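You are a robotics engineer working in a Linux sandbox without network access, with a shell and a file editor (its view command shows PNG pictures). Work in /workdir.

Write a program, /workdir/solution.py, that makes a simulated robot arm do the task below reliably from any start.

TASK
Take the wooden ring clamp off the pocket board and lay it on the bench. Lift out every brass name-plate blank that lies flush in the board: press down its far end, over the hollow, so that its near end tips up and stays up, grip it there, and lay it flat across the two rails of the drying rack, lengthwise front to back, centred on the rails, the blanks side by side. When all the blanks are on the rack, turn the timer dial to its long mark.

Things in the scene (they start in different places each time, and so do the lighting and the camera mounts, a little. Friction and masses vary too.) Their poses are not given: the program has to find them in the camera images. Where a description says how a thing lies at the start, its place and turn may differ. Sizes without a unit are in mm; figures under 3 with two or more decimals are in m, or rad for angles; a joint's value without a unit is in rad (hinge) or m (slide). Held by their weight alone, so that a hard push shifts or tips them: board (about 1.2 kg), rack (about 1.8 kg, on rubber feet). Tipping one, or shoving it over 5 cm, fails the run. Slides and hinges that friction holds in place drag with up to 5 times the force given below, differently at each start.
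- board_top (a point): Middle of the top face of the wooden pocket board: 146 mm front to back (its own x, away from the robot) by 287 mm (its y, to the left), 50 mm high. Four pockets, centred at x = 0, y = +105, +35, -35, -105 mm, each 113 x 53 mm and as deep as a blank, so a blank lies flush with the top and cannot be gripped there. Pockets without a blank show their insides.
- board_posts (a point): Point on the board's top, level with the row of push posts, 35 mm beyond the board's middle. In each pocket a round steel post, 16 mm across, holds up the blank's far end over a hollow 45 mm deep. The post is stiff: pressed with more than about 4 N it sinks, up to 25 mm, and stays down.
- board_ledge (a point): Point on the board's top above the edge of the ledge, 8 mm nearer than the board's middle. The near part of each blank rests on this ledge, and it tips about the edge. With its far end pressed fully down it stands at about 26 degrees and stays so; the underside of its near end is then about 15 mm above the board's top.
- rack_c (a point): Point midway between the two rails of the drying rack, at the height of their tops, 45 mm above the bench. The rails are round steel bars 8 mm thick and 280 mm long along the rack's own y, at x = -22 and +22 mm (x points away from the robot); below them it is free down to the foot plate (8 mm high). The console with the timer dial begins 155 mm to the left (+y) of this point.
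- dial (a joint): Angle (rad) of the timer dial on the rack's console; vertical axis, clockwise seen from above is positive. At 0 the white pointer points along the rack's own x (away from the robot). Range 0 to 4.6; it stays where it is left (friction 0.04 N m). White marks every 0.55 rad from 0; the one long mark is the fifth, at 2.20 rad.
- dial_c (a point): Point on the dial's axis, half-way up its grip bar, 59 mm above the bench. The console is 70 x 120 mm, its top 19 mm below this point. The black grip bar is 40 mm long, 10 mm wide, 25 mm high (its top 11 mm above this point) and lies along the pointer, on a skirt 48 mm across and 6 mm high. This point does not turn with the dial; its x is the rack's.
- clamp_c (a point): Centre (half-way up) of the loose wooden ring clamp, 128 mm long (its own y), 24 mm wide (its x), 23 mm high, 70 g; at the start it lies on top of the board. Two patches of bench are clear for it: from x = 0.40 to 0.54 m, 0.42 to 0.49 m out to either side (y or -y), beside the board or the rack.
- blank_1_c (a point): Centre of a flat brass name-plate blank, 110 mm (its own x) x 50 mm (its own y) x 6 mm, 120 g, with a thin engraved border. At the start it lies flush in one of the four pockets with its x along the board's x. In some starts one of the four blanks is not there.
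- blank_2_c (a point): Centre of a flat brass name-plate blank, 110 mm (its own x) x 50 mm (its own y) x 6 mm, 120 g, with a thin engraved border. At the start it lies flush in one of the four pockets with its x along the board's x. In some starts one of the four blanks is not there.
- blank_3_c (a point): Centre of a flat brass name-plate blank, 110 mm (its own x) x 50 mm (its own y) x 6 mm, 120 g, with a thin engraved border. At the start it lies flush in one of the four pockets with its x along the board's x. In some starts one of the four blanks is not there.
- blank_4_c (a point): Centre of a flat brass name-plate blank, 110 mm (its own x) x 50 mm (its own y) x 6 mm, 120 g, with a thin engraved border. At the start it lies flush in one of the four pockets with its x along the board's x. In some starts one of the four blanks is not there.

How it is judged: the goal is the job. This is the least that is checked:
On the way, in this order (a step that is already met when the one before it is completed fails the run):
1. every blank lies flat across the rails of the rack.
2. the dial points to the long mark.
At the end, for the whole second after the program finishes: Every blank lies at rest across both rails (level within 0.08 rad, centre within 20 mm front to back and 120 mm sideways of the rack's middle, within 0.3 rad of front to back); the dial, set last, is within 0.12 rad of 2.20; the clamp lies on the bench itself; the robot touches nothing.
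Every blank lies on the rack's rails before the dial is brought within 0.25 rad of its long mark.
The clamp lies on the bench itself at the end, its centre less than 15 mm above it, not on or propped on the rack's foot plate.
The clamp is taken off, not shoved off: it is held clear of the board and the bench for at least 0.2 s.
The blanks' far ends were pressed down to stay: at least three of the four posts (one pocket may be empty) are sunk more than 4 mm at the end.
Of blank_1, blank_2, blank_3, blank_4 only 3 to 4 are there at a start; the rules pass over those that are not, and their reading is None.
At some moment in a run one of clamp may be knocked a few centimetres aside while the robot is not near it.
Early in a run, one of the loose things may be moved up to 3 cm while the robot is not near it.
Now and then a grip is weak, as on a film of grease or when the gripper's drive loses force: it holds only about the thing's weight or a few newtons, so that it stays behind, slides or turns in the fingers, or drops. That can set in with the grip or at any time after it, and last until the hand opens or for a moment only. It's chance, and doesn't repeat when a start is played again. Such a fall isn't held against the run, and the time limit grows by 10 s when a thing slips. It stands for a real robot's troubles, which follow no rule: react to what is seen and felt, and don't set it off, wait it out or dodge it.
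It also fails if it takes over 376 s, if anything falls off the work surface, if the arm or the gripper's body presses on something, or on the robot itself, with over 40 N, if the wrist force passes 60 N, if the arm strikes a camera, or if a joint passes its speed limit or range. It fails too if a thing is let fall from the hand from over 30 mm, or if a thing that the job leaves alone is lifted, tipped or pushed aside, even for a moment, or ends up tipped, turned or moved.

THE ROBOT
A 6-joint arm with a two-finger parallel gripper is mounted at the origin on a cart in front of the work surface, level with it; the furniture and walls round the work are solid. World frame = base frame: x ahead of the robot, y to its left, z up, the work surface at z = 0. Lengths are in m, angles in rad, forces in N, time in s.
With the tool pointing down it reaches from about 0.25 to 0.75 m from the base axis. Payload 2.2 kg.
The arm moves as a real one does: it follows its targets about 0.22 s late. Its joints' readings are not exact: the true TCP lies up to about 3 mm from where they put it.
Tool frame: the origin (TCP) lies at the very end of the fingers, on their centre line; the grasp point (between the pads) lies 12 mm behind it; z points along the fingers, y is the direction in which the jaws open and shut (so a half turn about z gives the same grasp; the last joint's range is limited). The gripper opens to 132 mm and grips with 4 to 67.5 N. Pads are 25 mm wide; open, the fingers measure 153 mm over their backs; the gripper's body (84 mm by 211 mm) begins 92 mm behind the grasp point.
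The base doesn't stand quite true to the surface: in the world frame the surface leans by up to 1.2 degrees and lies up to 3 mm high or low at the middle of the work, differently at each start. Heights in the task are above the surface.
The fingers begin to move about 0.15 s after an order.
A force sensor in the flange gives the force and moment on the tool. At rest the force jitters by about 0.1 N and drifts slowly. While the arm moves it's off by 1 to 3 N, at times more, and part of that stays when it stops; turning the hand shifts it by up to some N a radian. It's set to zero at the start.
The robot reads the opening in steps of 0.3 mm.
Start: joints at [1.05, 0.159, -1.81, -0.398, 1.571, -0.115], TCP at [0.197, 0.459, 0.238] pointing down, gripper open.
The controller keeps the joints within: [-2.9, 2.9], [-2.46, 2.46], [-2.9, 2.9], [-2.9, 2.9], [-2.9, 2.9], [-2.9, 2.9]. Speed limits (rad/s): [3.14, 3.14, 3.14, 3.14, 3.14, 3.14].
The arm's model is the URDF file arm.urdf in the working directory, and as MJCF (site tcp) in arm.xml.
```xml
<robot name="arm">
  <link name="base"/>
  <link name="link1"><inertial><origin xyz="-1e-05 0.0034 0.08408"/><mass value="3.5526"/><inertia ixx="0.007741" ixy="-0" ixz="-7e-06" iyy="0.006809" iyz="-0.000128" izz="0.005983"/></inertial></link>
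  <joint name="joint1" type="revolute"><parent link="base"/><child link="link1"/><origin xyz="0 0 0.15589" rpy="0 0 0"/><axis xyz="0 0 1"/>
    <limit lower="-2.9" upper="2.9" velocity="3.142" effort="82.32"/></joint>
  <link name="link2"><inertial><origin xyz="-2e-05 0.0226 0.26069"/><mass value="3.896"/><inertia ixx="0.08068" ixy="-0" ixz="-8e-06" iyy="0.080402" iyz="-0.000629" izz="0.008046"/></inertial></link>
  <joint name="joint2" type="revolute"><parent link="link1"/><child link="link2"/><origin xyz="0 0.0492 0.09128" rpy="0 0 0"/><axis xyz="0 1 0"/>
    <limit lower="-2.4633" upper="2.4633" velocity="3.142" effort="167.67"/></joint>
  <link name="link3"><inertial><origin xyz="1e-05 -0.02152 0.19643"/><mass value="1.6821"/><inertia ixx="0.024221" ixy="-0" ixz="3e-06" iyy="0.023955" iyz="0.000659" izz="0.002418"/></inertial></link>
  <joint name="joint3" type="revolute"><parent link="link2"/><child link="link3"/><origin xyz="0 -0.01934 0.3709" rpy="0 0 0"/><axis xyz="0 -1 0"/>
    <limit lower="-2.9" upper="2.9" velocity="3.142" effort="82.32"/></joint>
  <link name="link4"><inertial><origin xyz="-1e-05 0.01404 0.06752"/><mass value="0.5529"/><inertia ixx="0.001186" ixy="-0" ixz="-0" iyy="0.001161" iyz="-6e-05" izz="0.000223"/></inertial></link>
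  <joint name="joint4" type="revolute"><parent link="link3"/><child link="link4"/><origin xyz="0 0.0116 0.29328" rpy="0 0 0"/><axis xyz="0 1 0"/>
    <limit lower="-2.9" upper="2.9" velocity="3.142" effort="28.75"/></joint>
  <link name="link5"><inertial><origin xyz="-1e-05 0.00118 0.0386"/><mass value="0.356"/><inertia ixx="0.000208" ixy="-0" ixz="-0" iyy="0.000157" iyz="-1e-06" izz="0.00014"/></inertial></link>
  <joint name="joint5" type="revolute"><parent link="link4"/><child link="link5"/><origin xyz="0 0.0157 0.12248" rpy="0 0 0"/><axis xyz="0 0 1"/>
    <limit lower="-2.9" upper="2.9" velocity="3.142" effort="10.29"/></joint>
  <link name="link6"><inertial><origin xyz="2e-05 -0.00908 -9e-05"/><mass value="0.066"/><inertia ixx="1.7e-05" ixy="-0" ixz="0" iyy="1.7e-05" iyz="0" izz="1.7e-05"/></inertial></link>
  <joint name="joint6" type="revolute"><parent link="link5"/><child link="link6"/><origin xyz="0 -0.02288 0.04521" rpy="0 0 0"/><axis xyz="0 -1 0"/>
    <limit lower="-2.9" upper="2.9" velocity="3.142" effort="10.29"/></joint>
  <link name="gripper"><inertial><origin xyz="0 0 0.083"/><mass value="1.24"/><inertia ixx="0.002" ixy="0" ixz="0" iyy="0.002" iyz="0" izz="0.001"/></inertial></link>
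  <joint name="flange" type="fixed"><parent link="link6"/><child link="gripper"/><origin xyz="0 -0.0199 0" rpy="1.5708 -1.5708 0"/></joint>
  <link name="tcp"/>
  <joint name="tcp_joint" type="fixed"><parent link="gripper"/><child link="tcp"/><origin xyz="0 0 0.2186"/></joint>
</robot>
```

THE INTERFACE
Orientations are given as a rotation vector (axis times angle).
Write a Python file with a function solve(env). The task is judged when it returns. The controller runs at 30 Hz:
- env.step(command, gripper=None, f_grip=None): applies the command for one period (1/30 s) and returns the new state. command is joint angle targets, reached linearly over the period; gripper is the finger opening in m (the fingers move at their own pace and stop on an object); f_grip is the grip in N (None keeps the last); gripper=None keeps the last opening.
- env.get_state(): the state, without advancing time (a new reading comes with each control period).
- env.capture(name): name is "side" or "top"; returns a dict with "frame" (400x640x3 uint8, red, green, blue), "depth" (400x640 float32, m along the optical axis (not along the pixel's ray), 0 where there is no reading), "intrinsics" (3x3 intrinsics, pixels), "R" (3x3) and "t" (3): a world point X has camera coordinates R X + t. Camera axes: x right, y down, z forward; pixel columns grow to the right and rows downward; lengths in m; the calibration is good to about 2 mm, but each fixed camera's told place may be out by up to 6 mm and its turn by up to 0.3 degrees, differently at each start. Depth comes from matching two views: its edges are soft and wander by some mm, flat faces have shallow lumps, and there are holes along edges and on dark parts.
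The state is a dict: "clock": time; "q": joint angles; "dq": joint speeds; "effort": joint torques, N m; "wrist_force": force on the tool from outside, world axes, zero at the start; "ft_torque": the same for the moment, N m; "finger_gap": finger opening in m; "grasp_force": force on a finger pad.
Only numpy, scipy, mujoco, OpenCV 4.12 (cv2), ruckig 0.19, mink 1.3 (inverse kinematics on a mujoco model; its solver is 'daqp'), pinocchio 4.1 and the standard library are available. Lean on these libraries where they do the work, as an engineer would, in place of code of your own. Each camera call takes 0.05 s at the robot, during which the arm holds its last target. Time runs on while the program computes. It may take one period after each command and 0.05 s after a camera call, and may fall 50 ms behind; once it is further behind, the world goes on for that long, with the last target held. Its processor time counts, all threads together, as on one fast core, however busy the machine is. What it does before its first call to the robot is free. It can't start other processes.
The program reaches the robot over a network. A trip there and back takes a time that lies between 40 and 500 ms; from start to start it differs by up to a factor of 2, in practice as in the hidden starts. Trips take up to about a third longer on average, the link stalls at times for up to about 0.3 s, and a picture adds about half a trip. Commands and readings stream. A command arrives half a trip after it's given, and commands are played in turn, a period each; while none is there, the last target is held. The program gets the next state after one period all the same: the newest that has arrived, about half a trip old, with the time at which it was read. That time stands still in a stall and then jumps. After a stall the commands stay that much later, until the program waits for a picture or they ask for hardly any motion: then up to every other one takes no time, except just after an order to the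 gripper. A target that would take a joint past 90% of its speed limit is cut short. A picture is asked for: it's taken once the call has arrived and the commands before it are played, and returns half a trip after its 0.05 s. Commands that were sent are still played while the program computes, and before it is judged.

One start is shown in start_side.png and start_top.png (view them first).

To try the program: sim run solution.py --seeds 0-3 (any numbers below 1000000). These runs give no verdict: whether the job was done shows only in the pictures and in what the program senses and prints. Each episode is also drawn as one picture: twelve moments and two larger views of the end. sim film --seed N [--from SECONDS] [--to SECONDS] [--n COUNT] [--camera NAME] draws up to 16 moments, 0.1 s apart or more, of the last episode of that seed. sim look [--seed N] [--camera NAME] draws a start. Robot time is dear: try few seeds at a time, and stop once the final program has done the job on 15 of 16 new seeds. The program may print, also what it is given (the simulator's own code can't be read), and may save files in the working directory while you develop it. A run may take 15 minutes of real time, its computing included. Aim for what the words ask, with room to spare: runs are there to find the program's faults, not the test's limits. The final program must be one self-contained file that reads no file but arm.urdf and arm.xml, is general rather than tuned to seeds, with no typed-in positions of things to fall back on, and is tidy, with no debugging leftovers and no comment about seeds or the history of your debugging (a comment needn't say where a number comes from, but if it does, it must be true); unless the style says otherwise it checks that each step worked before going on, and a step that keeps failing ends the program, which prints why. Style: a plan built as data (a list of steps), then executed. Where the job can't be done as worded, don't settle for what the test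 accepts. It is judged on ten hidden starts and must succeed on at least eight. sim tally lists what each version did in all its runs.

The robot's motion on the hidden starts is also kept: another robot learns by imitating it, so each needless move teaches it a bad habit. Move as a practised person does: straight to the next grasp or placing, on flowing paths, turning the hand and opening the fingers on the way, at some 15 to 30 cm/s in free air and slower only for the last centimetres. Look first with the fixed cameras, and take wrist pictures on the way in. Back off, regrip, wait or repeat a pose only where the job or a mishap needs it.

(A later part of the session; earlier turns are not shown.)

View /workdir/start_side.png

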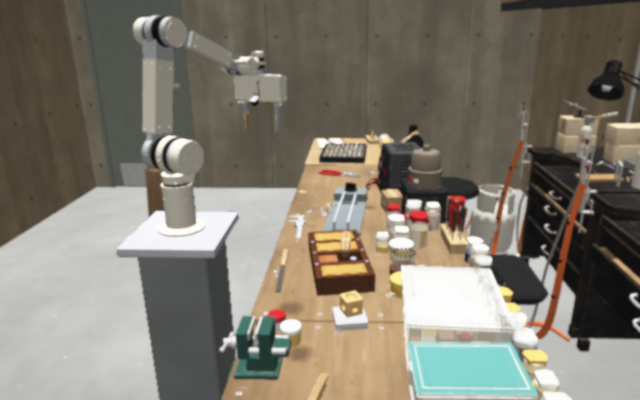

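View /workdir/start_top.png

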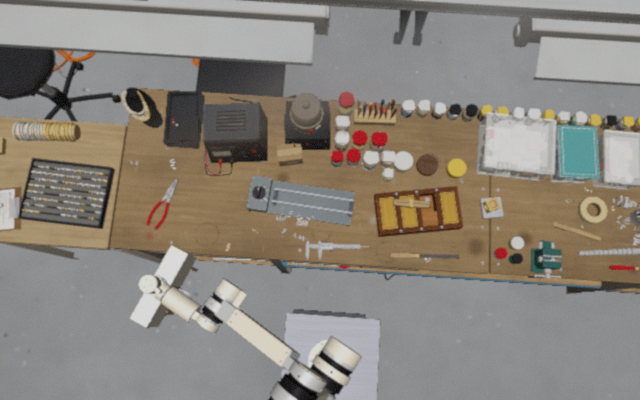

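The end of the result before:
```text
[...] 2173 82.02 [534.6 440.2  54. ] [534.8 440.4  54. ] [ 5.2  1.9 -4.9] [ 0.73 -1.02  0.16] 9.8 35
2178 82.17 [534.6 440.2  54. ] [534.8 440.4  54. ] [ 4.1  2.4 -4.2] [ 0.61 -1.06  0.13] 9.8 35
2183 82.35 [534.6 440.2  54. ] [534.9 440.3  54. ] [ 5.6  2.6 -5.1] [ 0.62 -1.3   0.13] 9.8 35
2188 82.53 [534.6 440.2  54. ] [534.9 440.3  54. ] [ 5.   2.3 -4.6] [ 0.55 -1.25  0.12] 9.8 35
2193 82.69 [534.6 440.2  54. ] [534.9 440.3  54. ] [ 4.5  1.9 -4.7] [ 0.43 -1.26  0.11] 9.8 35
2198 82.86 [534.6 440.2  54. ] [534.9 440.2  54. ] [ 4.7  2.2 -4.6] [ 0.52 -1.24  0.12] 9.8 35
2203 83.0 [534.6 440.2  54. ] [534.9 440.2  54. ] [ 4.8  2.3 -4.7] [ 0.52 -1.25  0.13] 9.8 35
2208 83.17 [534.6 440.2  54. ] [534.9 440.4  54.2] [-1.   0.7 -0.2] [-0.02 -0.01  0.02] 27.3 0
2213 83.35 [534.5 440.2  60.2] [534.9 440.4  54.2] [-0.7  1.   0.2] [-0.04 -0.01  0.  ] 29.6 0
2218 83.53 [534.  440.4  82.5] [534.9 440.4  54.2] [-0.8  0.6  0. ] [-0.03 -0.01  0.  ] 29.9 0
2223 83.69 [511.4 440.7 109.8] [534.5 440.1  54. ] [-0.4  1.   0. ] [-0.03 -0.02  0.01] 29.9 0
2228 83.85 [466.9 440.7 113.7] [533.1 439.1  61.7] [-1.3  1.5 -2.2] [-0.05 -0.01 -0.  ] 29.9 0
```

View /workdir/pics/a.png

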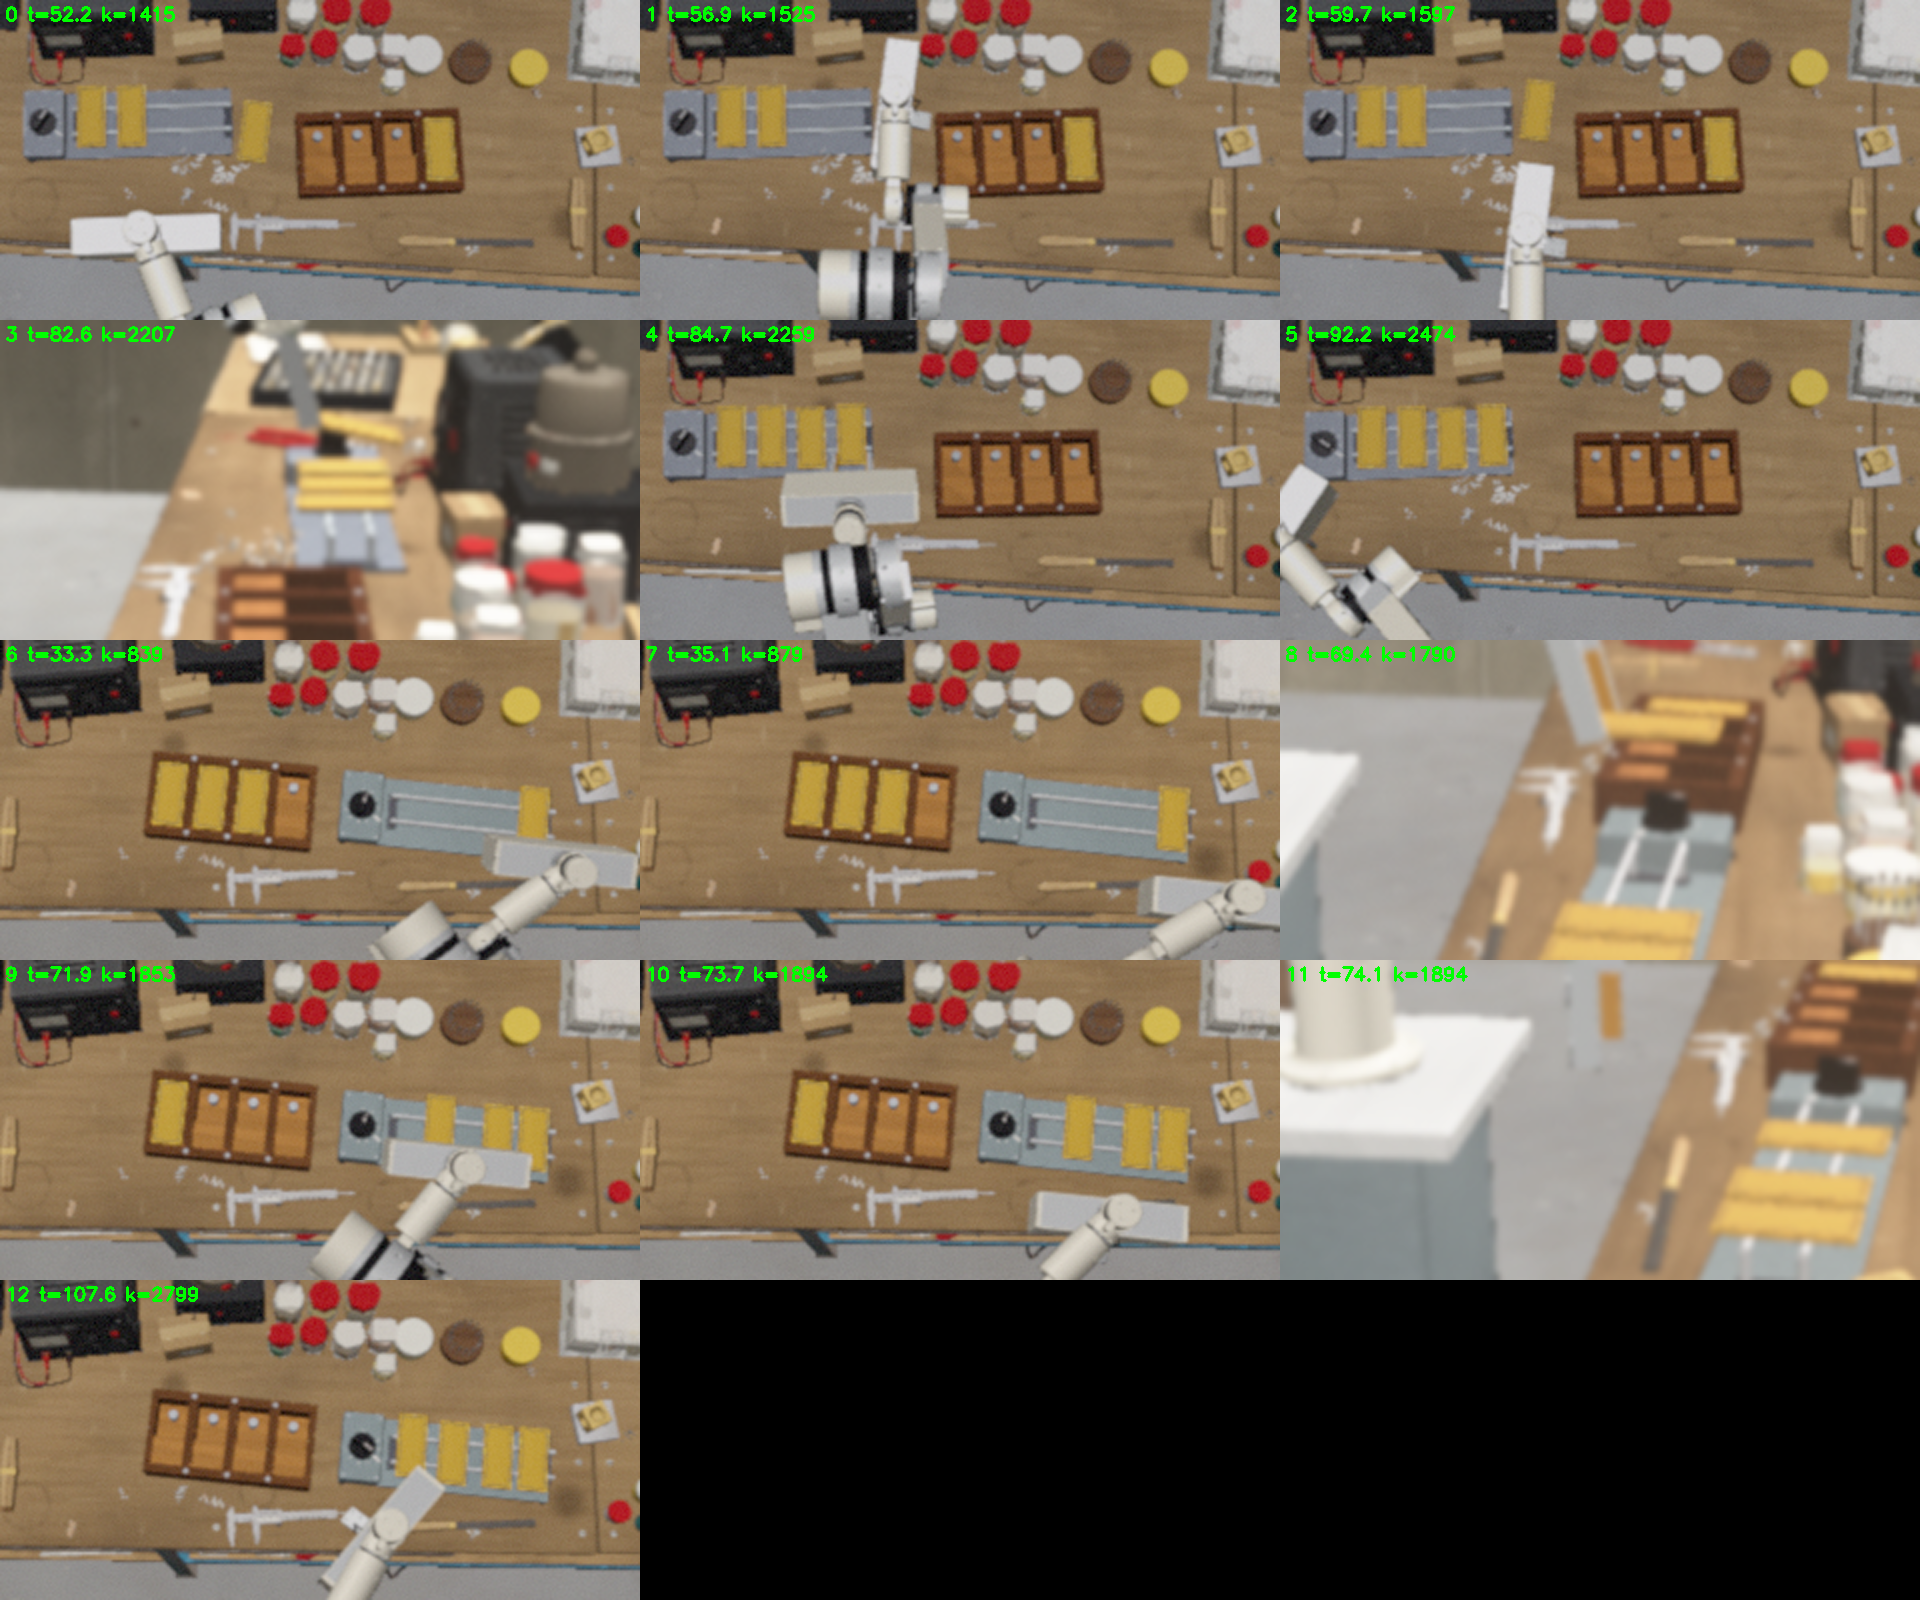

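```bash
cd /workdir; python - <<'E'
from dev.ed import *
rep("(self.height > 0.13).astype(np.float32), np.ones((3, 3))","(self.height > 0.13).astype(np.float32), np.ones((5, 5))")
rep("            score = (contrast * (1 - sample(self.blocked, outer))).mean(axis=1)","            hidden = np.maximum(sample(unknown, inner), sample(unknown, outer))\n            score = (contrast * (1 - hidden) + 0.5 * hidden).mean(axis=1)")
rep('''rim, span):
        """The pose within `span` of the given one at which the image best fills the outline."""
''','''rim, span, covered=0.0):
        """The pose within `span` of the given one at which the image best fills the outline."""
        unknown = np.maximum(self.blocked, covered)
''')
rep("    rack = view.track(rack, view.grey, outline(FOOT_SIZE, FOOT_TOP, (0, FOOT_Y))[::2], 0.035)","    foot = outline(FOOT_SIZE, FOOT_TOP, (0, FOOT_Y))[::2]\n    foot[foot[:, 0, 1] > DIAL_Y - CONSOLE_SIZE[1] / 2, 0, 2] = CONSOLE_TOP\n    rack = view.track(rack, view.grey, foot, 0.035, covered=view.brass)")
rep('''        self.rack = track_rack(view, self.rack)
        if self.sees_dial(view):
''','''        if self.sees_dial(view):  # the rails alone do not fix the rack's place along them
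            self.rack = track_rack(view, self.rack)
''')
rep("(0.05, 0.05), BAR_TOP)","(0.06, 0.07), BAR_TOP)")
rep('''        doubt = 0.005 + max(-self.clearance(grip.hand, grip.width + STRAY_ROOM, 0.006), 0)
''','''        gaps = grip.width + STRAY_ROOM * np.array([2.2, 1.6, 1.0])
        room = [min(self.clearance(grip.hand, gap, 0.006), 0) for gap in gaps]
        doubt = 0.005 - max(room)
''')
rep("{0: grip.width + STRAY_ROOM}","{0: gaps[np.argmax(room) if max(room) == 0 else -1]}")
E
cat > dev/t4.py <<'E'
import sys;sys.path.insert(0,'.')
from dev.rp import *
for n in sys.argv[1:]:
    e,J=job(n);plan=[s.arguments for s in make_plan(J) if len(s.arguments)==2];R=[];B=[];L=[]
    for i,p in enumerate(e.pics):
        if i<2 or p[0]!='top':continue
        d=sum(x[0]=='press_home' and x[1]<p[3] for x in e.marks);J.flush=[q for q,s in plan[d:]]
        e.i=i;v=J.look();R.append(np.r_[J.rack,J.sees_dial(v)/1e3]);B.append(J.board)
        L.append(''.join({True:'Y',False:'n',None:'?'}[lies_on_rack(v,J.rack,s)] for q,s in plan[:d]))
    R=np.array(R);B=np.array(B);print(n,' '.join(L))
    for k in range(3):print('  rack',((R[:,k]-R[-2,k])*1e3).round().astype(int).tolist(),' board',((B[:,k]-B[2,k])*1e3).round().astype(int).tolist())
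    print('  seen',(R[:,3]*1e3).astype(int),'final',[(within(J.rack,v.refine(v.track(part(J.rack,0,s),v.brass,outline(BLANK_SIZE,.048),.02),[(v.yellow,outline(BLANK_SIZE,.049),12)]))*1e3).round().tolist() for q,s in plan])
E
python dev/t4.py c9 c10 c11 c12 b6 b7 a0 a2 30187
```

```text
c9    n Y Yn YY YYn YYn YYn YYn YYn YY? YYY YYYn YYYY YYYY
  rack [-1, 1, 1, 0, 0, 0, 0, 0, 0, 0, 0, 0, 0, 0, 0, 0, -1]  board [-3, 0, 0, 0, -2, -2, -3, -3, 2, -1, -2, -3, -3, -5, -5, -5, -5]
  rack [0, 0, 0, 0, 0, 0, 0, 0, 0, 0, 0, 0, 0, 0, 0, 0, -1]  board [2, 2, 0, 2, 0, 0, 4, 4, 6, 7, 7, 7, 6, 6, 6, 6, 6]
  rack [-3, -2, -1, -2, -2, 0, 0, 0, 0, -1, 0, 0, 1, 0, 0, 0, 6]  board [-6, -14, 0, -10, -5, -5, 4, 4, -57, -29, -26, -20, -9, 7, 7, 7, 7]
  seen [1 1 1 1 0 1 0 1 1 1 1 1 1 1 1 1 1] final [[7.0, 105.0], [5.0, 34.0], [-1.0, -35.0], [2.0, -106.0]]
c10    n n n Y Yn Yn Yn YY YYn YYY YYYn YYYY YYYY
  rack [-2, 0, 0, 0, 0, 0, 0, 0, 0, 0, 1, 0, 0, 0, 0, -1]  board [-2, -1, 0, -3, -2, -3, -2, -4, -2, -4, -3, -3, -3, -3, -3, -3]
  rack [1, 0, 0, 0, 0, 0, 0, 0, 0, 0, 0, 0, 0, 0, 0, -1]  board [0, -1, 0, 2, 0, 2, 3, 5, 3, 5, 4, 4, 4, 4, 4, 4]
  rack [1, 1, 2, 2, 1, 2, 3, 2, 3, 2, 4, 0, 4, 0, 0, 12]  board [10, 5, 0, -4, 7, -3, -4, -13, -7, -15, -10, -10, -17, -17, -17, -17]
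  seen [1 1 1 1 1 1 1 1 1 1 1 1 1 1 0 1] final [[1.0, -101.0], [1.0, -32.0], [6.0, 37.0], [4.0, 108.0]]
c11    n n n Y Y nn Yn Yn ?? YY YYn YYn YYn YY? ??? YYY YYYn YYYY YYYY
  rack [-1, -2, -1, -1, 0, 0, 0, 0, 2, 0, 0, 0, 0, 0, 0, 0, 0, 2, 0, 0, 0, -1]  board [1, 2, 0, 1, 0, 0, 0, 1, 2, 2, 2, 3, 2, 2, 2, 4, 4, 3, 2, 2, 2, 2]
  rack [2, 0, 1, 1, 0, 0, 0, 0, 23, 0, 0, 0, 0, 0, 0, 0, 0, 0, 0, 0, 0, -1]  board [1, 1, 0, 1, 0, 1, 0, 0, 2, 0, 0, 0, 0, 0, 0, 1, 0, 1, 0, 0, 0, 0]
  rack [-3, -3, -3, -3, -2, -2, 0, -1, -3, -1, -1, 2, 1, 0, 0, 0, 0, 14, 2, 0, 0, 9]  board [-1, -2, 0, -7, -2, -8, -1, -3, -6, 3, 5, 9, -4, -4, -12, 7, 4, 1, -11, -11, -11, -11]
  seen [1 1 1 0 1 0 1 1 1 1 0 1 1 1 0 1 0 1 1 1 0 1] final [[3.0, -101.0], [2.0, -40.0], [2.0, 36.0], [8.0, 107.0]]
c12    n Y Yn YY YYn YYn YYn YYY YYYn YYYY YYYY
  rack [-1, 1, 1, 0, 0, 0, 0, 0, 0, 0, 0, 0, 0, -1]  board [-3, 3, 0, -1, -2, -2, -2, -2, 2, 2, 0, 0, 0, 0]
  rack [0, 0, 0, 0, 0, 0, 0, 0, 0, 0, 0, 0, 0, 0]  board [1, 1, 0, 0, 3, 3, 6, 6, 9, 9, 12, 12, 12, 12]
  rack [-4, -1, -1, -1, -1, -1, -1, -1, -1, -1, -1, -1, 0, 6]  board [-3, 10, 0, 0, -1, -1, -21, -21, -31, -31, -18, -18, -18, -18]
  seen [1 1 1 1 0 1 0 1 1 1 1 1 1 1] final [[9.0, 105.0], [7.0, 34.0], [3.0, -38.0], [5.0, -108.0]]
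b6      n Y Yn YY YYn YYn YYn Y?? YYY YYY
  rack [-1, -2, -2, -2, -2, -2, 0, 0, 0, 0, 0, 0, 0, 0, 0]  board [0, 0, 0, 0, 0, -2, -1, -1, 0, 0, 0, 0, 0, 0, 0]
  rack [0, 0, 0, 0, 0, 0, 0, 0, 0, 0, 0, 0, 0, 0, 0]  board [0, 0, 0, 0, 0, 1, -1, -1, 0, 0, 0, 0, 0, 0, 0]
  rack [-1, -2, -3, -2, -2, -2, 1, -1, 0, 0, 0, 0, 0, 0, 1]  board [3, 0, 0, 1, 0, -24, -17, -17, -10, -10, -10, -10, -10, -10, -10]
  seen [1 1 1 1 1 0 1 1 1 1 1 0 0 1 1] final [[3.0, -71.0], [8.0, 0.0], [3.0, 68.0]]
b7        n n n ? Y Yn Yn Yn Y? YY YYn YYY YYYn YYYY YYYY
  rack [-1, -2, -2, -1, -2, -2, -2, -1, -1, 0, 0, 0, 0, 0, 0, 0, 0, 0, 0, 0, 0, 0]  board [2, 1, 0, 0, 0, 0, 0, -1, 0, 0, 0, 1, 1, 0, 0, 0, 0, 0, -2, -2, -2, -2]
  rack [0, 0, 0, -1, -1, -1, 0, -1, -1, 0, 0, 0, 0, 0, 0, 0, 0, 0, 0, 0, 0, 0]  board [0, 0, 0, 0, 0, 1, 0, -2, 0, 0, 0, 0, 0, 0, 1, 1, 0, 0, 1, 1, 1, 1]
  rack [2, 1, 1, 1, 1, 2, 1, 2, 2, -1, -1, -1, -2, 0, 0, 0, -2, 0, -1, 0, 0, 3]  board [2, 2, 0, 1, 1, 4, 1, 6, 15, 4, 10, 6, 6, 11, 8, 11, 6, 6, 18, 18, 18, 18]
  seen [1 1 1 1 1 1 1 1 0 1 0 0 1 1 1 0 1 1 1 1 1 1] final [[2.0, 107.0], [4.0, 35.0], [4.0, -36.0], [4.0, -106.0]]
a0      n n n Y Yn YY YYn YYY YYY
  rack [-3, -1, -1, -1, -1, 0, 0, 0, 0, 0, 0, 0, 0, 0]  board [-3, -2, 0, -2, 2, 2, 1, 1, -1, -1, 1, 1, 1, 1]
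  rack [0, 0, 0, 0, 0, 0, 0, 0, 0, 0, 0, 0, 0, 0]  board [-1, 3, 0, 3, -1, -1, -1, -1, -1, -1, -2, -2, -2, -2]
  rack [-2, -1, -1, 0, 0, 0, 0, 1, 0, 0, -1, 0, 0, 0]  board [5, 8, 0, 6, 4, 4, 22, 22, 45, 45, 49, 49, 49, 49]
  seen [1 1 1 1 1 1 1 1 1 1 1 1 0 0] final [[-1.0, -70.0], [5.0, -2.0], [3.0, 66.0]]
a2    n Y Yn YY YYn YYn YYn YYY YYY
  rack [-1, -1, -1, 0, 0, 0, 0, 0, 0, 0, 0, -1]  board [-1, 0, 0, -1, -2, -2, 4, 4, 4, 4, 4, 4]
  rack [1, 0, 0, 0, 0, 0, 0, 0, 0, 0, 0, 0]  board [0, -1, 0, 0, 1, 1, 1, 1, 1, 1, 1, 1]
  rack [0, 0, 0, 1, 1, 1, 1, 0, -1, 0, 0, 6]  board [5, 13, 0, -3, -11, -11, 10, 10, 10, 10, 10, 10]
  seen [1 1 1 1 1 1 1 1 1 1 0 1] final [[6.0, -68.0], [6.0, -0.0], [4.0, 69.0]]
30187    n Y Yn YY YYn YYY YYY
  rack [1, 1, 1, 1, 1, 1, 0, 0, 0, -2]  board [1, -1, 0, 1, -2, -2, 0, 0, 0, 0]
  rack [0, -1, -1, -1, -1, 0, 0, -1, 0, -2]  board [-1, 0, 0, 0, 2, 2, 4, 4, 4, 4]
  rack [2, 2, 1, 3, 3, 2, 4, 1, 0, 12]  board [-16, -3, 0, -3, 9, 9, 6, 6, 6, 6]
  seen [1 1 1 1 0 1 1 1 1 1] final [[5.0, 67.0], [7.0, -2.0], [5.0, -70.0]]
```

```bash
cd /workdir; python - <<'E'
from dev.ed import *
between("def track_rack","    rails = np.concatenate",'''def track_rack(view, rack):
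    """The rack's pose: roughly from its painted area, then from the rails and the dial's skirt."""
    turn = np.linspace(0, 2 * np.pi, 48, endpoint=False)
    radial = np.c_[np.cos(turn), np.sin(turn), 0 * turn]
    skirt = np.stack([(0, DIAL_Y, SKIRT_TOP - 0.003) + SKIRT_RADIUS * radial, -radial], axis=1)
    foot = outline(FOOT_SIZE, FOOT_TOP, (0, FOOT_Y))[::3]
    foot[foot[:, 0, 1] > DIAL_Y - CONSOLE_SIZE[1] / 2, 0, 2] = CONSOLE_TOP
    paint = view.grey * (view.blue > 1.15 * view.palette.bench[2])
    rack = view.track(rack, paint, np.r_[foot, skirt], 0.035, covered=view.brass)
''')
rep('''> 0.7
    turn = np.linspace(0, 2 * np.pi, 48, endpoint=False)
    radial = np.c_[np.cos(turn), np.sin(turn), 0 * turn]
    skirt = np.stack([(0, DIAL_Y, SKIRT_TOP - 0.003) + SKIRT_RADIUS * radial, -radial], axis=1)
''','> 0.7\n')
rep("+ 0.5 * hidden","+ 0.3 * hidden")
rep("def stand_back(self):","def stand_back(self, aside=0.0):");rep("STAND_BACK_X, up[1],","STAND_BACK_X, up[1] + aside,")
rep('''        view = self.stand_back()
        if not self.sees_dial(view):''','''        if not (self.sees_dial(self.stand_back(-0.05)) or self.sees_dial(self.stand_back())):''')
rep("self.grip_in_pocket(part(self.board, 0, pocket))","self.grip_in_pocket(part(self.board, PRESS_SHIFT, pocket))")
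rep("CLAMP_GRIP, BLANK_GRIP","PRESS_SHIFT = 0.002  # the arm gives outwards as it presses, and takes the blank along\nCLAMP_GRIP, BLANK_GRIP")
E
python dev/t4.py c9 c10 c11 c12 b6 b7 b8 a0 a2 30187 | grep rack | cut -d']' -f1 | awk 'NR%3==2'; python dev/t2.py | cut -c1-26,100-; awk 'length>105{print FILENAME":"FNR}' solution.py; sed -n '/^# -* the arm/,$p' solution.py | head -420
```

```text
  rack [0, 0, 0, 0, 0, 0, 0, 0, 0, 0, 0, 0, 0, 0, 0, 0, -1
  rack [1, 0, 0, 0, 0, 0, 0, 0, 0, 0, 0, 0, 0, 0, 0, -1
  rack [2, 0, 1, 1, 0, 0, 0, 0, 0, 0, 0, 0, 0, 0, 0, 0, 0, 0, 0, 0, 0, -1
  rack [0, 0, 0, 0, 0, 0, 0, 0, 0, 0, 0, 0, 0, 0
  rack [0, 0, 0, 0, 0, 0, 0, 0, 0, 0, 0, 0, 0, 0, 0
  rack [0, 0, 0, -1, -1, -1, 0, -1, -1, 0, 0, 0, 0, 0, 0, 0, 0, 0, 0, 0, 0, 0
  rack [0, -1, -1, -1, -1, 0, 0, 0, 0, 0, -1, -1, -1, 0, 0, 0, 0, 0, 0, 0, 0, 1
  rack [0, 0, 0, 0, -1, 0, 0, 0, 0, 0, 0, 0, 0, 0
  rack [1, 0, 0, 0, 0, 0, 0, 0, 0, 0, 0, 0
  rack [0, -1, -1, -1, -1, 0, 0, 0, 0, -2
s76112 [0.8, 0.92, 0.8] [1.21 0.29] [ 0.5  -0.25 -0.03] 3 0.22 66 0.455
s1372 [0.89, 0.87, 0.78] [ -0.15  0.11] [0.55 0.26 0.1 ] 4 0.64 66 -0.455
s41219 [0.89, 0.93, 0.67]  0.22 0.26] [ 0.53 -0.26  0.08] 4 0.32 66 0.455
s25575 [0.86, 0.91, 0.82] 1  0.11 -0.07] [ 0.49 -0.31 -0.09] 4 0.38 66 0.455
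s5739 [0.91, 0.88, 0.73] [ -0.2   0.07] [ 0.52  0.25 -0.09] 4 0.72 66 -0.455
s78761 [0.88, 0.89, 0.75] 1 -0.12  0.02] [ 0.54  0.21 -0.12] 4 0.56 66 -0.455
s54791 [0.8, 0.9, 0.8] [160.27 -0.11] [0.57 0.05 0.05] 3 0.75 66 -0.455
s46770 [0.87, 0.92, 0.78]  0.32 0.3 ] [ 0.53 -0.13 -0.04] 3 0.68 66 -0.455
s89761 [0.9, 0.89, 0.75] [ -0.31  0.18] [0.5  0.19 0.08] 3 0.75 66 0.457
s27331 [0.84, 0.92, 0.78]  0.21 0.07] [ 0.49 -0.21  0.03] 3 1.0 66 0.455
s15746 [0.92, 0.91, 0.8] [  0.3  -0.03] [ 0.52 -0.3  -0.09] 4 0.84 66 0.481
s33574 [0.85, 0.87, 0.79] 2 -0.3   0.09] [0.54 0.21 0.01] 4 0.11 66 0.475
s43300 [0.79, 0.88, 0.78]   -0.14  0.  ] [0.54 0.19 0.11] 3 0.38 45 -0.455
s64542 [0.92, 0.9, 0.79] [  0.27 -0.15] [ 0.5  -0.13 -0.09] 4 0.21 66 0.467
s99524 [0.89, 0.88, 0.78] 3 -0.24  0.07] [0.53 0.23 0.08] 4 0.41 66 -0.455
s14510 [0.84, 0.91, 0.83]  0.17 0.29] [ 0.51 -0.32 -0.07] 3 0.98 66 0.455
s40753 [0.89, 0.92, 0.84]   -0.24  0.11] [ 0.51  0.08 -0.1 ] 4 0.61 66 -0.455
s4121 [0.91, 0.93, 0.67] [0.24 0.12] [ 0.52 -0.28  0.07] 4 0.78 66 0.455
s8486 [0.93, 0.9, 0.84] [1.3  0.24] [ 0.48 -0.24 -0.08] 4 0.45 66 -0.455
s73791 [0.84, 0.87, 0.81] 5 -0.19 -0.04] [ 0.55  0.16 -0.07] 3 0.34 66 -0.455
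s77796 [0.86, 0.92, 0.83]  0.27 0.39] [ 0.54 -0.18  0.11] 3 0.99 66 0.469
s17245 [0.77, 0.91, 0.8] [0.23 0.21] [ 0.53 -0.25 -0.03] 3 0.54 66 0.455
s5296 [0.86, 0.92, 0.75] [0.16 0.07] [ 0.51 -0.3  -0.1 ] 3 0.46 66 0.455
s19270 [0.9, 0.88, 0.81] [ -0.15  0.05] [ 0.51  0.22 -0.08] 4 0.73 66 -0.455
a6 [0.88, 0.92, 0.75] [133.17 -0.02] [ 0.53 -0.23 -0.04] 3 0.35 66 0.455
7336 [0.91, 0.87, 0.78] [1-0.17 -0.2 ] [0.55 0.17 0.08] 4 0.28 66 -0.455
a1 [0.85, 0.88, 0.77] [149.3   0.05] [ 0.53  0.11 -0.02] 3 0.13 66 -0.483
24197 [0.89, 0.91, 0.83] [ -0.26  0.05] [ 0.52  0.19 -0.11] 3 0.04 66 -0.455
solution.py:487
solution.py:853
solution.py:1097
# ---------------------------------------------------------------- the arm

Reading = namedtuple("Reading", "clock position force")
POINT_DOWN = np.diag([1.0, -1.0, -1.0])


def rounded_path(corners, radius):
    """A dense path with rounded corners, its running length, and that length at each corner."""
    def length(d):
        return np.linalg.norm(d * np.repeat([1, TURN_RADIUS], 3), axis=-1)

    u = np.linspace(0, 1, 21)[:, None]
    points, marks = [corners[0]], [0]
    for before, corner, after in zip(corners, corners[1:], corners[2:]):
        entry, leave = (corner + d * min(0.5, radius / max(length(d), 1e-9))
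                        for d in (before - corner, after - corner))
        marks.append(len(points) + len(u) // 2)
        points += list((1 - u) ** 2 * entry + 2 * u * (1 - u) * corner + u ** 2 * leave)
    points = np.array(points + [corners[-1]])
    along = np.r_[0, np.cumsum(length(np.diff(points, axis=0)))]
    return points, along, along[marks]


class Arm:
    """Streams hand poses, given in the bench frame, to the joints."""

    def __init__(self, env, bench):
        self.env, self.bench = env, bench
        model = mujoco.MjModel.from_xml_path("arm.xml")
        self.commanded, self.measured = mink.Configuration(model), mink.Configuration(model)
        self.task = mink.FrameTask("tcp", "site", position_cost=1.0, orientation_cost=0.3)
        self.limits = [mink.ConfigurationLimit(model, min_distance_from_limits=0.02)]
        self.readings = deque(maxlen=60)
        self.opening = self.grip_force = None
        self.state = env.get_state()
        self.commanded.update(self.state["q"])

    @staticmethod
    def _tcp(configuration):
        T = configuration.get_transform_frame_to_world("tcp", "site").as_matrix()
        return T[:3, 3], T[:3, :3]

    def measured_tcp(self):
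        """Position and rotation of the TCP in the base frame, by the newest joint readings."""
        self.measured.update(self.state["q"])
        return self._tcp(self.measured)

    @property
    def pose(self):
        """The hand pose last commanded."""
        position, rotation = self._tcp(self.commanded)
        angles = Rotation.from_matrix(self.bench.R.T @ rotation @ POINT_DOWN).as_euler("ZYX")
        q = self.commanded.q
        angles[0] = np.unwrap([q[0] - q[5], angles[0]])[1]
        return np.r_[self.bench.from_base(position), angles]

    def tick(self, pose=None):
        """One control period, going to `pose` or holding still."""
        if pose is not None:
            R = self.bench.R @ attitude(pose).as_matrix() @ POINT_DOWN
            self.task.set_target(mink.SE3.from_rotation_and_translation(
                mink.SO3.from_matrix(R), self.bench.to_base(pose[:3])))
            for _ in range(2):
                self.commanded.integrate_inplace(mink.solve_ik(
                    self.commanded, [self.task], 1.0, "daqp", 1e-7, limits=self.limits), 1.0)
        self.state = self.env.step(self.commanded.q, self.opening, self.grip_force)
        if not self.readings or self.state["clock"] > self.readings[-1].clock:
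            self.readings.append(Reading(self.state["clock"],
                                         self.bench.from_base(self.measured_tcp()[0]),
                                         self.state["wrist_force"]))

    def wait(self, done, timeout):
        for _ in range(int(timeout / DT)):
            if done():
                return True
            self.tick()
        return False

    def near_target(self, tolerance):
        return np.linalg.norm(self.readings[-1].position - self.pose[:3]) < tolerance

    def glide(self, *waypoints, speed=CRUISE, start_speed=0.0, end_speed=0.0, openings=None,
              abort=None):
        """One flowing move through the waypoints, braked on the way if `abort` says so.

        `openings` maps a waypoint's number (0 is the start) to the finger opening ordered there.
        """
        points, along, marks = rounded_path([self.pose, *waypoints], 0.06)
        generator = ruckig.Ruckig(1, DT)
        now, out = ruckig.InputParameter(1), ruckig.OutputParameter(1)
        now.max_velocity, now.max_acceleration, now.max_jerk = [speed], [0.6], [5.0]
        now.current_velocity, now.target_velocity = [start_speed], [end_speed]
        now.target_position = [along[-1]]
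        moving = True
        while moving:
            if abort and abort():
                now.control_interface, now.target_velocity = ruckig.ControlInterface.Velocity, [0.0]
            moving = generator.update(now, out) == ruckig.Result.Working
            out.pass_to_input(now)
            s = out.new_position[0]
            for number, opening in (openings or {}).items():
                if s >= marks[number]:
                    self.opening = opening
            self.tick(np.array([np.interp(s, along, column) for column in points.T]))

    def push_up(self, threshold):
        """The reading after which the upward force rose, if it just rose by `threshold`."""
        recent = list(self.readings)[-20:]
        force = np.array([r.force[2] for r in recent])
        force -= np.median(force[:-8])
        if force[-2:].min() < threshold:
            return None
        return recent[np.flatnonzero(force < threshold / 2)[-1]]

    def ease_off(self, z):
        """Take back the part of the last target that lies below the height z."""
        self.tick(over(self.pose, z))

    def reach(self, *waypoints, **options):
        """Glide to a grip pose, and back off if the open fingers land on something."""
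        self.glide(*waypoints, **options)
        self.wait(lambda: self.near_target(0.003) or self.push_up(7), 1.5)
        if self.push_up(7):
            self.ease_off(self.readings[-1].position[2])
            raise StepFailed("the fingers met something on the way in")

    def feel_down(self, travel, speed):
        """Creep down until the hand meets something; returns the reading at the touch, or None."""
        start = self.pose
        for n in range(int((travel / speed + 0.9) / DT)):
            self.tick(lifted(start, -min(travel, (n + 1) * speed * DT)))
            braking = self.readings[-1].position[2] > start[2] + 0.004  # the force is noisier then
            touch = self.push_up(10 if braking else 2.5)
            if touch:
                return touch
        return None

    def press_home(self, touch, travel, force_limit):
        """Press on from a touch, against steady drag, to a hard stop; returns the depth reached."""
        drag, depth, z = [], 0.0, self.pose[2]
        while z > touch.position[2] - travel - 0.012:
            step = DT * CREEP * (1.6 if z > touch.position[2] - 0.011 else 0.6)
            z -= step
            self.tick(lifted(self.pose, -step))
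            now = self.readings[-1]
            depth, force = touch.position[2] - now.position[2], now.force[2] - touch.force[2]
            stopped = depth > 0.006 and drag and force > 1.2 * np.median(drag) + 2.5
            if stopped or force > force_limit or depth > travel:
                break
            if depth > 0.003:
                drag.append(force)
        self.ease_off(touch.position[2] - depth)
        return depth

    def holds(self, width):
        return abs(self.state["finger_gap"] - width) < 0.006

    def lost(self, width):
        return self.state["finger_gap"] < width / 2

    def set_down(self, travel, speed, width, name):
        """Lower the held thing until it touches and take the load off; returns the touch."""
        touch = None if self.lost(width) else self.feel_down(travel, speed)
        if touch:
            for _ in range(4):  # the arm answers later than the fingers will
                self.ease_off(touch.position[2] + 0.001)
        if self.lost(width):
            raise StepFailed(f"the {name} slipped from the fingers")
        return touch

    def order_grip(self, force):
        self.opening, self.grip_force = 0.0, force
        self.tick()

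    def confirm_grip(self, width, name):
        self.wait(lambda: self.state["grasp_force"] > 0.7 * self.grip_force and self.holds(width)
                  or self.state["finger_gap"] < width - 0.007, 1.2)
        if not self.holds(width):
            self.order_release(0.010)
            self.confirm_release()
            raise StepFailed(f"the fingers missed the {name}")

    def order_release(self, extra):
        self.opening = self.state["finger_gap"] + extra
        self.tick()

    def confirm_release(self):
        self.wait(lambda: self.state["finger_gap"] > self.opening - 0.004, 1.2)


# ---------------------------------------------------------------- the job

Grip = namedtuple("Grip", "blank hand width")  # two full poses, and the gap between the pads


def finger_points(hand, gap):
    """Points in the last two centimetres of both fingers."""
    return body_points(hand, np.array([
        (x, side * y, z) for x in np.linspace(-PAD_WIDTH / 2, PAD_WIDTH / 2, 5)
        for y in (gap / 2, gap / 2 + FINGER_THICK) for side in (1, -1)
        for z in np.linspace(0, 0.02, 5)]))


class Job:
    """What is known of the scene, and the steps that work on it.

    A step takes the number of its attempt, and raises StepFailed if it did not have its effect.
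    """

    def __init__(self, env):
        self.env, self.bench, self.hand_eye = env, Bench(), HandEye()
        self.arm = Arm(env, self.bench)
        top_shot, side_shot = env.capture("top"), env.capture("side")
        self.bench.level((top_shot, side_shot))
        self.hand_eye.add(top_shot, *self.arm.measured_tcp())
        self.first_view = self.last_view = view = View(top_shot, self.bench, self.hand_eye.correction)
        self.first_board = self.board = find_board(view)
        self.rack = find_rack(view)
        self.dial = read_dial(view, self.rack)
        self.flush = full_pockets(view, self.board)  # pockets whose blank has not been pressed
        if len(self.flush) < len(POCKETS_Y) - 1:
            raise StepFailed(f"only {len(self.flush)} blanks are to be seen in the board")
        self.side_aim = aim_side_camera(View(side_shot, self.bench), self.board, self.flush)
        self.first_side = View(side_shot, self.bench, self.side_aim)
        self.first_side.learn_palette(self.board)
        self.filled = []  # slots of the rack that hold a blank
        self.tilt = None  # of the blank last pressed
        self.clamp_taken = False

    # -- looking

    def capture(self, camera):
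        shot = self.env.capture(camera)
        self.arm.state = self.env.get_state()
        return shot

    def look(self):
        """Take a top picture and follow the board and the rack, which may have shifted."""
        shot = self.capture("top")
        if np.abs(self.arm.state["dq"]).max() < 0.02 and self.arm.near_target(0.002):
            self.hand_eye.add(shot, *self.arm.measured_tcp())
        view = View(shot, self.bench, self.hand_eye.correction, self.first_view.palette)
        self.last_view = view
        in_sight = [y for y in self.flush if view.patch(
            view.blocked, part(self.board, 0, y), BLANK_SIZE, BOARD_TOP).mean() < 0.4]
        if in_sight:
            self.board = track_board(view, self.board, in_sight)
        if self.sees_dial(view):  # the rails alone do not fix the rack's place along them
            self.rack = track_rack(view, self.rack)
            self.dial = read_dial(view, self.rack)
        return view

    def look_from_side(self):
        return View(self.capture("side"), self.bench, self.side_aim, self.first_side.palette)

    def skyline(self, xy, margin):
        """Height of the tallest known thing within `margin` of each bench point."""
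        boxes = [(self.board, BOARD_SIZE, BOARD_TOP),
                 (part(self.rack, 0, FOOT_Y), np.add(FOOT_SIZE, (0, 0.006)), FOOT_TOP),
                 (part(self.rack, 0, DIAL_Y), CONSOLE_SIZE, CONSOLE_TOP),
                 (part(self.rack, 0, DIAL_Y), (2 * SKIRT_RADIUS,) * 2, SKIRT_TOP),
                 (part(self.rack, 0, DIAL_Y) - (0, 0, self.dial), BAR_SIZE, BAR_TOP)]
        boxes += [(part(self.rack, x, 0), (RAIL_THICK, RAIL_LENGTH + 0.006), RAIL_TOP)
                  for x in (RAIL_X, -RAIL_X)]
        boxes += [(part(self.rack, 0, y), BLANK_SIZE, RAIL_TOP + BLANK_THICK) for y in self.filled]
        return np.max([top * covers(pose, size, xy, margin) for pose, size, top in boxes], axis=0)

    def clearance(self, hand, gap, margin):
        """How far the fingers could go down from a hand pose before they meet a known thing."""
        points = finger_points(hand, gap)
        return np.min(points[:, 2] - self.skyline(points, margin))

    def sees_dial(self, view):
        return not view.patch(view.blocked, part(self.rack, 0, DIAL_Y), (0.06, 0.07), BAR_TOP).any()

    def stand_back(self, aside=0.0):
        """Draw the hand back out of the top camera's way, and look."""
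        arm = self.arm
        up = over(arm.pose, TRAVEL_Z + 0.01)
        back = np.r_[STAND_BACK_X, up[1] + aside, TRAVEL_Z + 0.01, up[3], 0, 0]
        if np.allclose(up, back, atol=0.005):  # the view from here did not help, so step aside
            back[1] -= np.copysign(0.2, up[1])
            back[3] = 0
        arm.glide(up, back)
        return self.look()

    def locate_blank(self, top):
        """Find the one blank that is neither flush in its pocket nor in its slot."""
        views, fresh = (top, self.look_from_side()), []
        firsts = self.first_view, self.first_side
        known = [part(self.board, 0, y) for y in self.flush] + [part(self.rack, 0, y) for y in self.filled]
        for view, first in zip(views, firsts):
            explained = cv2.dilate(first.brass, np.ones((3, 3))) > 0.7
            explained &= ~first.footprint(self.first_board, BOARD_SIZE, BOARD_TOP)
            for pose in known:
                explained |= view.footprint(pose, np.add(BLANK_SIZE, 0.004), BOARD_TOP)
            fresh.append(view.brass * ~explained)
        blank = find_stray_blank(views, fresh, self.board)
        # Of the four poses that look alike, take the one that is face up and points away.
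        x, _, z = attitude(blank).as_matrix().T
        x, z = x * np.copysign(1, x[0]), z * np.copysign(1, z[2])
        return np.r_[blank[:3], Rotation.from_matrix(np.c_[x, np.cross(z, x), z]).as_euler("ZYX")]

    # -- the clamp

    def clamp_spot(self, clamp):
        """The nearest place in the clear patches with room for the fingers, lengthwise along x."""
        room = outline((CLAMP_SIZE[1], CLAMP_SIZE[0] + 2 * FINGER_THICK + 0.008), 0)[:, 0]

        def cost(spot):
            rim = placed(spot, room)
            tight = sum(covers(self.board, BOARD_SIZE, rim, margin).any()
                        or covers(part(self.rack, 0, FOOT_Y), FOOT_SIZE, rim, margin).any()
                        for margin in np.arange(-0.01, 0.011, 0.002))
            return tight + abs(spot[1] - clamp[1]) + 5 * abs(abs(spot[1]) - PATCH_Y)

        return min((np.array([PATCH_X, side * (PATCH_Y + dy), 0.0])
                    for side in (1, -1) for dy in np.arange(0, 0.036, 0.002)), key=cost)

    def grip_on_clamp(self, view):
        """The hand pose across the clamp's middle."""
        clamp, rest = find_clamp(view, self.board, self.first_view)
        yaw = wrap_half(clamp[2] + np.pi / 2 - 0.7) + 0.7  # nearest to the hand's turn at the start
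        if yaw - np.arctan2(clamp[1], clamp[0]) > WRIST_RANGE - 0.1:
            yaw -= np.pi
        flat = np.r_[clamp[:2], yaw]
        grip = full(flat, rest + 0.009)
        body_z, first = grip[2] + BODY_BOTTOM, self.first_view
        if first.patch(first.height, flat, np.add(BODY_SIZE, 0.03), body_z).max() > body_z - 0.01:
            grip[5] = -0.18 * np.sin(yaw)  # lean the body away from tall things behind the work
        return grip

    def move_clamp(self, attempt):
        arm = self.arm
        if attempt == 0:
            # A second look on the way in catches a clamp that has been knocked aside.
            above = over(self.grip_on_clamp(self.first_view), 0.14)
            back = (arm.pose - above)[:3]
            arm.glide(above + np.r_[0.2 * back / np.linalg.norm(back), 0, 0, 0], openings={0: 0.08})
        grip = self.grip_on_clamp(self.stand_back() if attempt else self.look())
        gaps = [gap for gap in (0.08, 0.05, 0.036) if self.clearance(grip, gap, 0.004) > 0]
        if not gaps and self.clamp_taken and grip[2] < CLAMP_HIGH:
            print("the clamp fell to the bench where the fingers have no room; it stays there")
            return
        if not gaps:
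            raise StepFailed("there is no room for the fingers beside the clamp")
        arm.reach(over(grip, 0.14), grip, openings={0: gaps[0]})
        arm.order_grip(CLAMP_GRIP)
        self.look()
        arm.confirm_grip(CLAMP_SIZE[0], "clamp")

        self.clamp_taken = True
        down = full(self.clamp_spot(grip), 0.009)
        arm.glide(over(grip, 0.12), over(down, 0.12), lifted(down, 0.004),
                  end_speed=SET_DOWN, abort=lambda: arm.lost(CLAMP_SIZE[0]))
        touch = arm.set_down(0.012, SET_DOWN, CLAMP_SIZE[0], "clamp")
        arm.order_release(0.008)
        self.look()
        arm.confirm_release()
        if not touch or touch.position[2] > down[2] + 0.015:
            raise StepFailed("the clamp did not come down flat on the bench")

    # -- the blanks

    def tip_blank(self, attempt, pocket):
        arm = self.arm
        if attempt:
            self.stand_back()
        spot = full(part(self.board, PRESS_X, pocket), BOARD_TOP)
        doubt = 0.004 if self.bench.touches else 0.009
        arm.glide(over(arm.pose, TRAVEL_Z), over(spot, TRAVEL_Z), lifted(spot, doubt),
                  end_speed=CREEP, openings={1: 0.0})
        touch = arm.feel_down(doubt + 0.012, CREEP)
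        if not touch:
            raise StepFailed("no blank was felt in the pocket")
        depth = arm.press_home(touch, POST_TRAVEL, 34 if attempt else 20)
        if depth < 0.007:
            raise StepFailed("the blank's far end did not go down")
        self.bench.touch(touch.position, BOARD_TOP)
        self.flush.remove(pocket)
        self.tilt = np.arctan2(depth, PRESS_X - PAD_WIDTH / 2 - LEDGE_X)  # the near edge presses

    def grip_in_pocket(self, middle):
        """The grip on the raised end of a blank that stands tipped in the pocket at `middle`."""
        blank = full(part(middle, LEDGE_X, 0), BOARD_TOP - BLANK_THICK, self.tilt)
        blank[:3] += attitude(blank).apply([-LEDGE_X, 0, BLANK_THICK / 2])
        return Grip(blank, full(part(middle, GRIP_X, 0), BOARD_TOP + 0.002), BLANK_SIZE[1])

    def grip_on_stray(self, blank):
        """The best grip on a stray blank that the things beside it allow.

        Across the middle is preferred, then across a part nearer an end, then from end to end.
        """
        if abs(blank[5]) < 0.25:
            blank = np.r_[blank[:4], blank[4] if abs(blank[4]) > 0.07 else 0.0, 0.0]
        resting = self.skyline(body_points(blank, BLANK_FACE), 0.0).max() + BLANK_THICK / 2
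        if not blank[4:].any() and 0 < blank[2] - resting < 0.012:
            blank[2] = resting
        # The hand's pitch on the rack, where the blank is level, has to stay within these bounds.
        upright = Rotation.from_euler("Y", -np.clip(blank[4], -0.45, 0.85))
        across = (attitude(blank) * upright).as_euler("ZYX")
        options = [(abs(x), x, across, BLANK_SIZE[1]) for x in np.linspace(GRIP_X, -GRIP_X, 9)]
        if np.abs(blank[4:]).max() < 0.25:
            quarter = Rotation.from_euler("Z", np.pi / 2 if blank[3] < 0 else -np.pi / 2)
            options.append((0.03, 0.0, (attitude(blank) * quarter).as_euler("ZYX"), BLANK_SIZE[0]))
        rated = []
        for cost, x, angles, width in options:
            hand = np.r_[blank[:3] + attitude(blank).apply([x, 0, 0]), angles]
            room = [min(self.clearance(hand, width + STRAY_ROOM, margin), 0.007)
                    for margin in (0.0, 0.002, 0.005)]
            cost -= 5 * room[0] + 10 * min(room[0], 0) + 2 * min(room[1], 0) + min(room[2], 0)
            rated.append((cost, Grip(blank, lifted(hand, -max(room[0] - 0.001, 0)), width)))
        return min(rated, key=lambda option: option[0])[1]

    def reach_stray(self, view):
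        """Bring the open fingers round a blank that slipped or was laid badly."""
        arm = self.arm
        blank = self.locate_blank(view)
        x, y = within(self.board, blank)
        if (abs(x) < 0.012 and np.abs(y - POCKETS_Y).min() < 0.008
```

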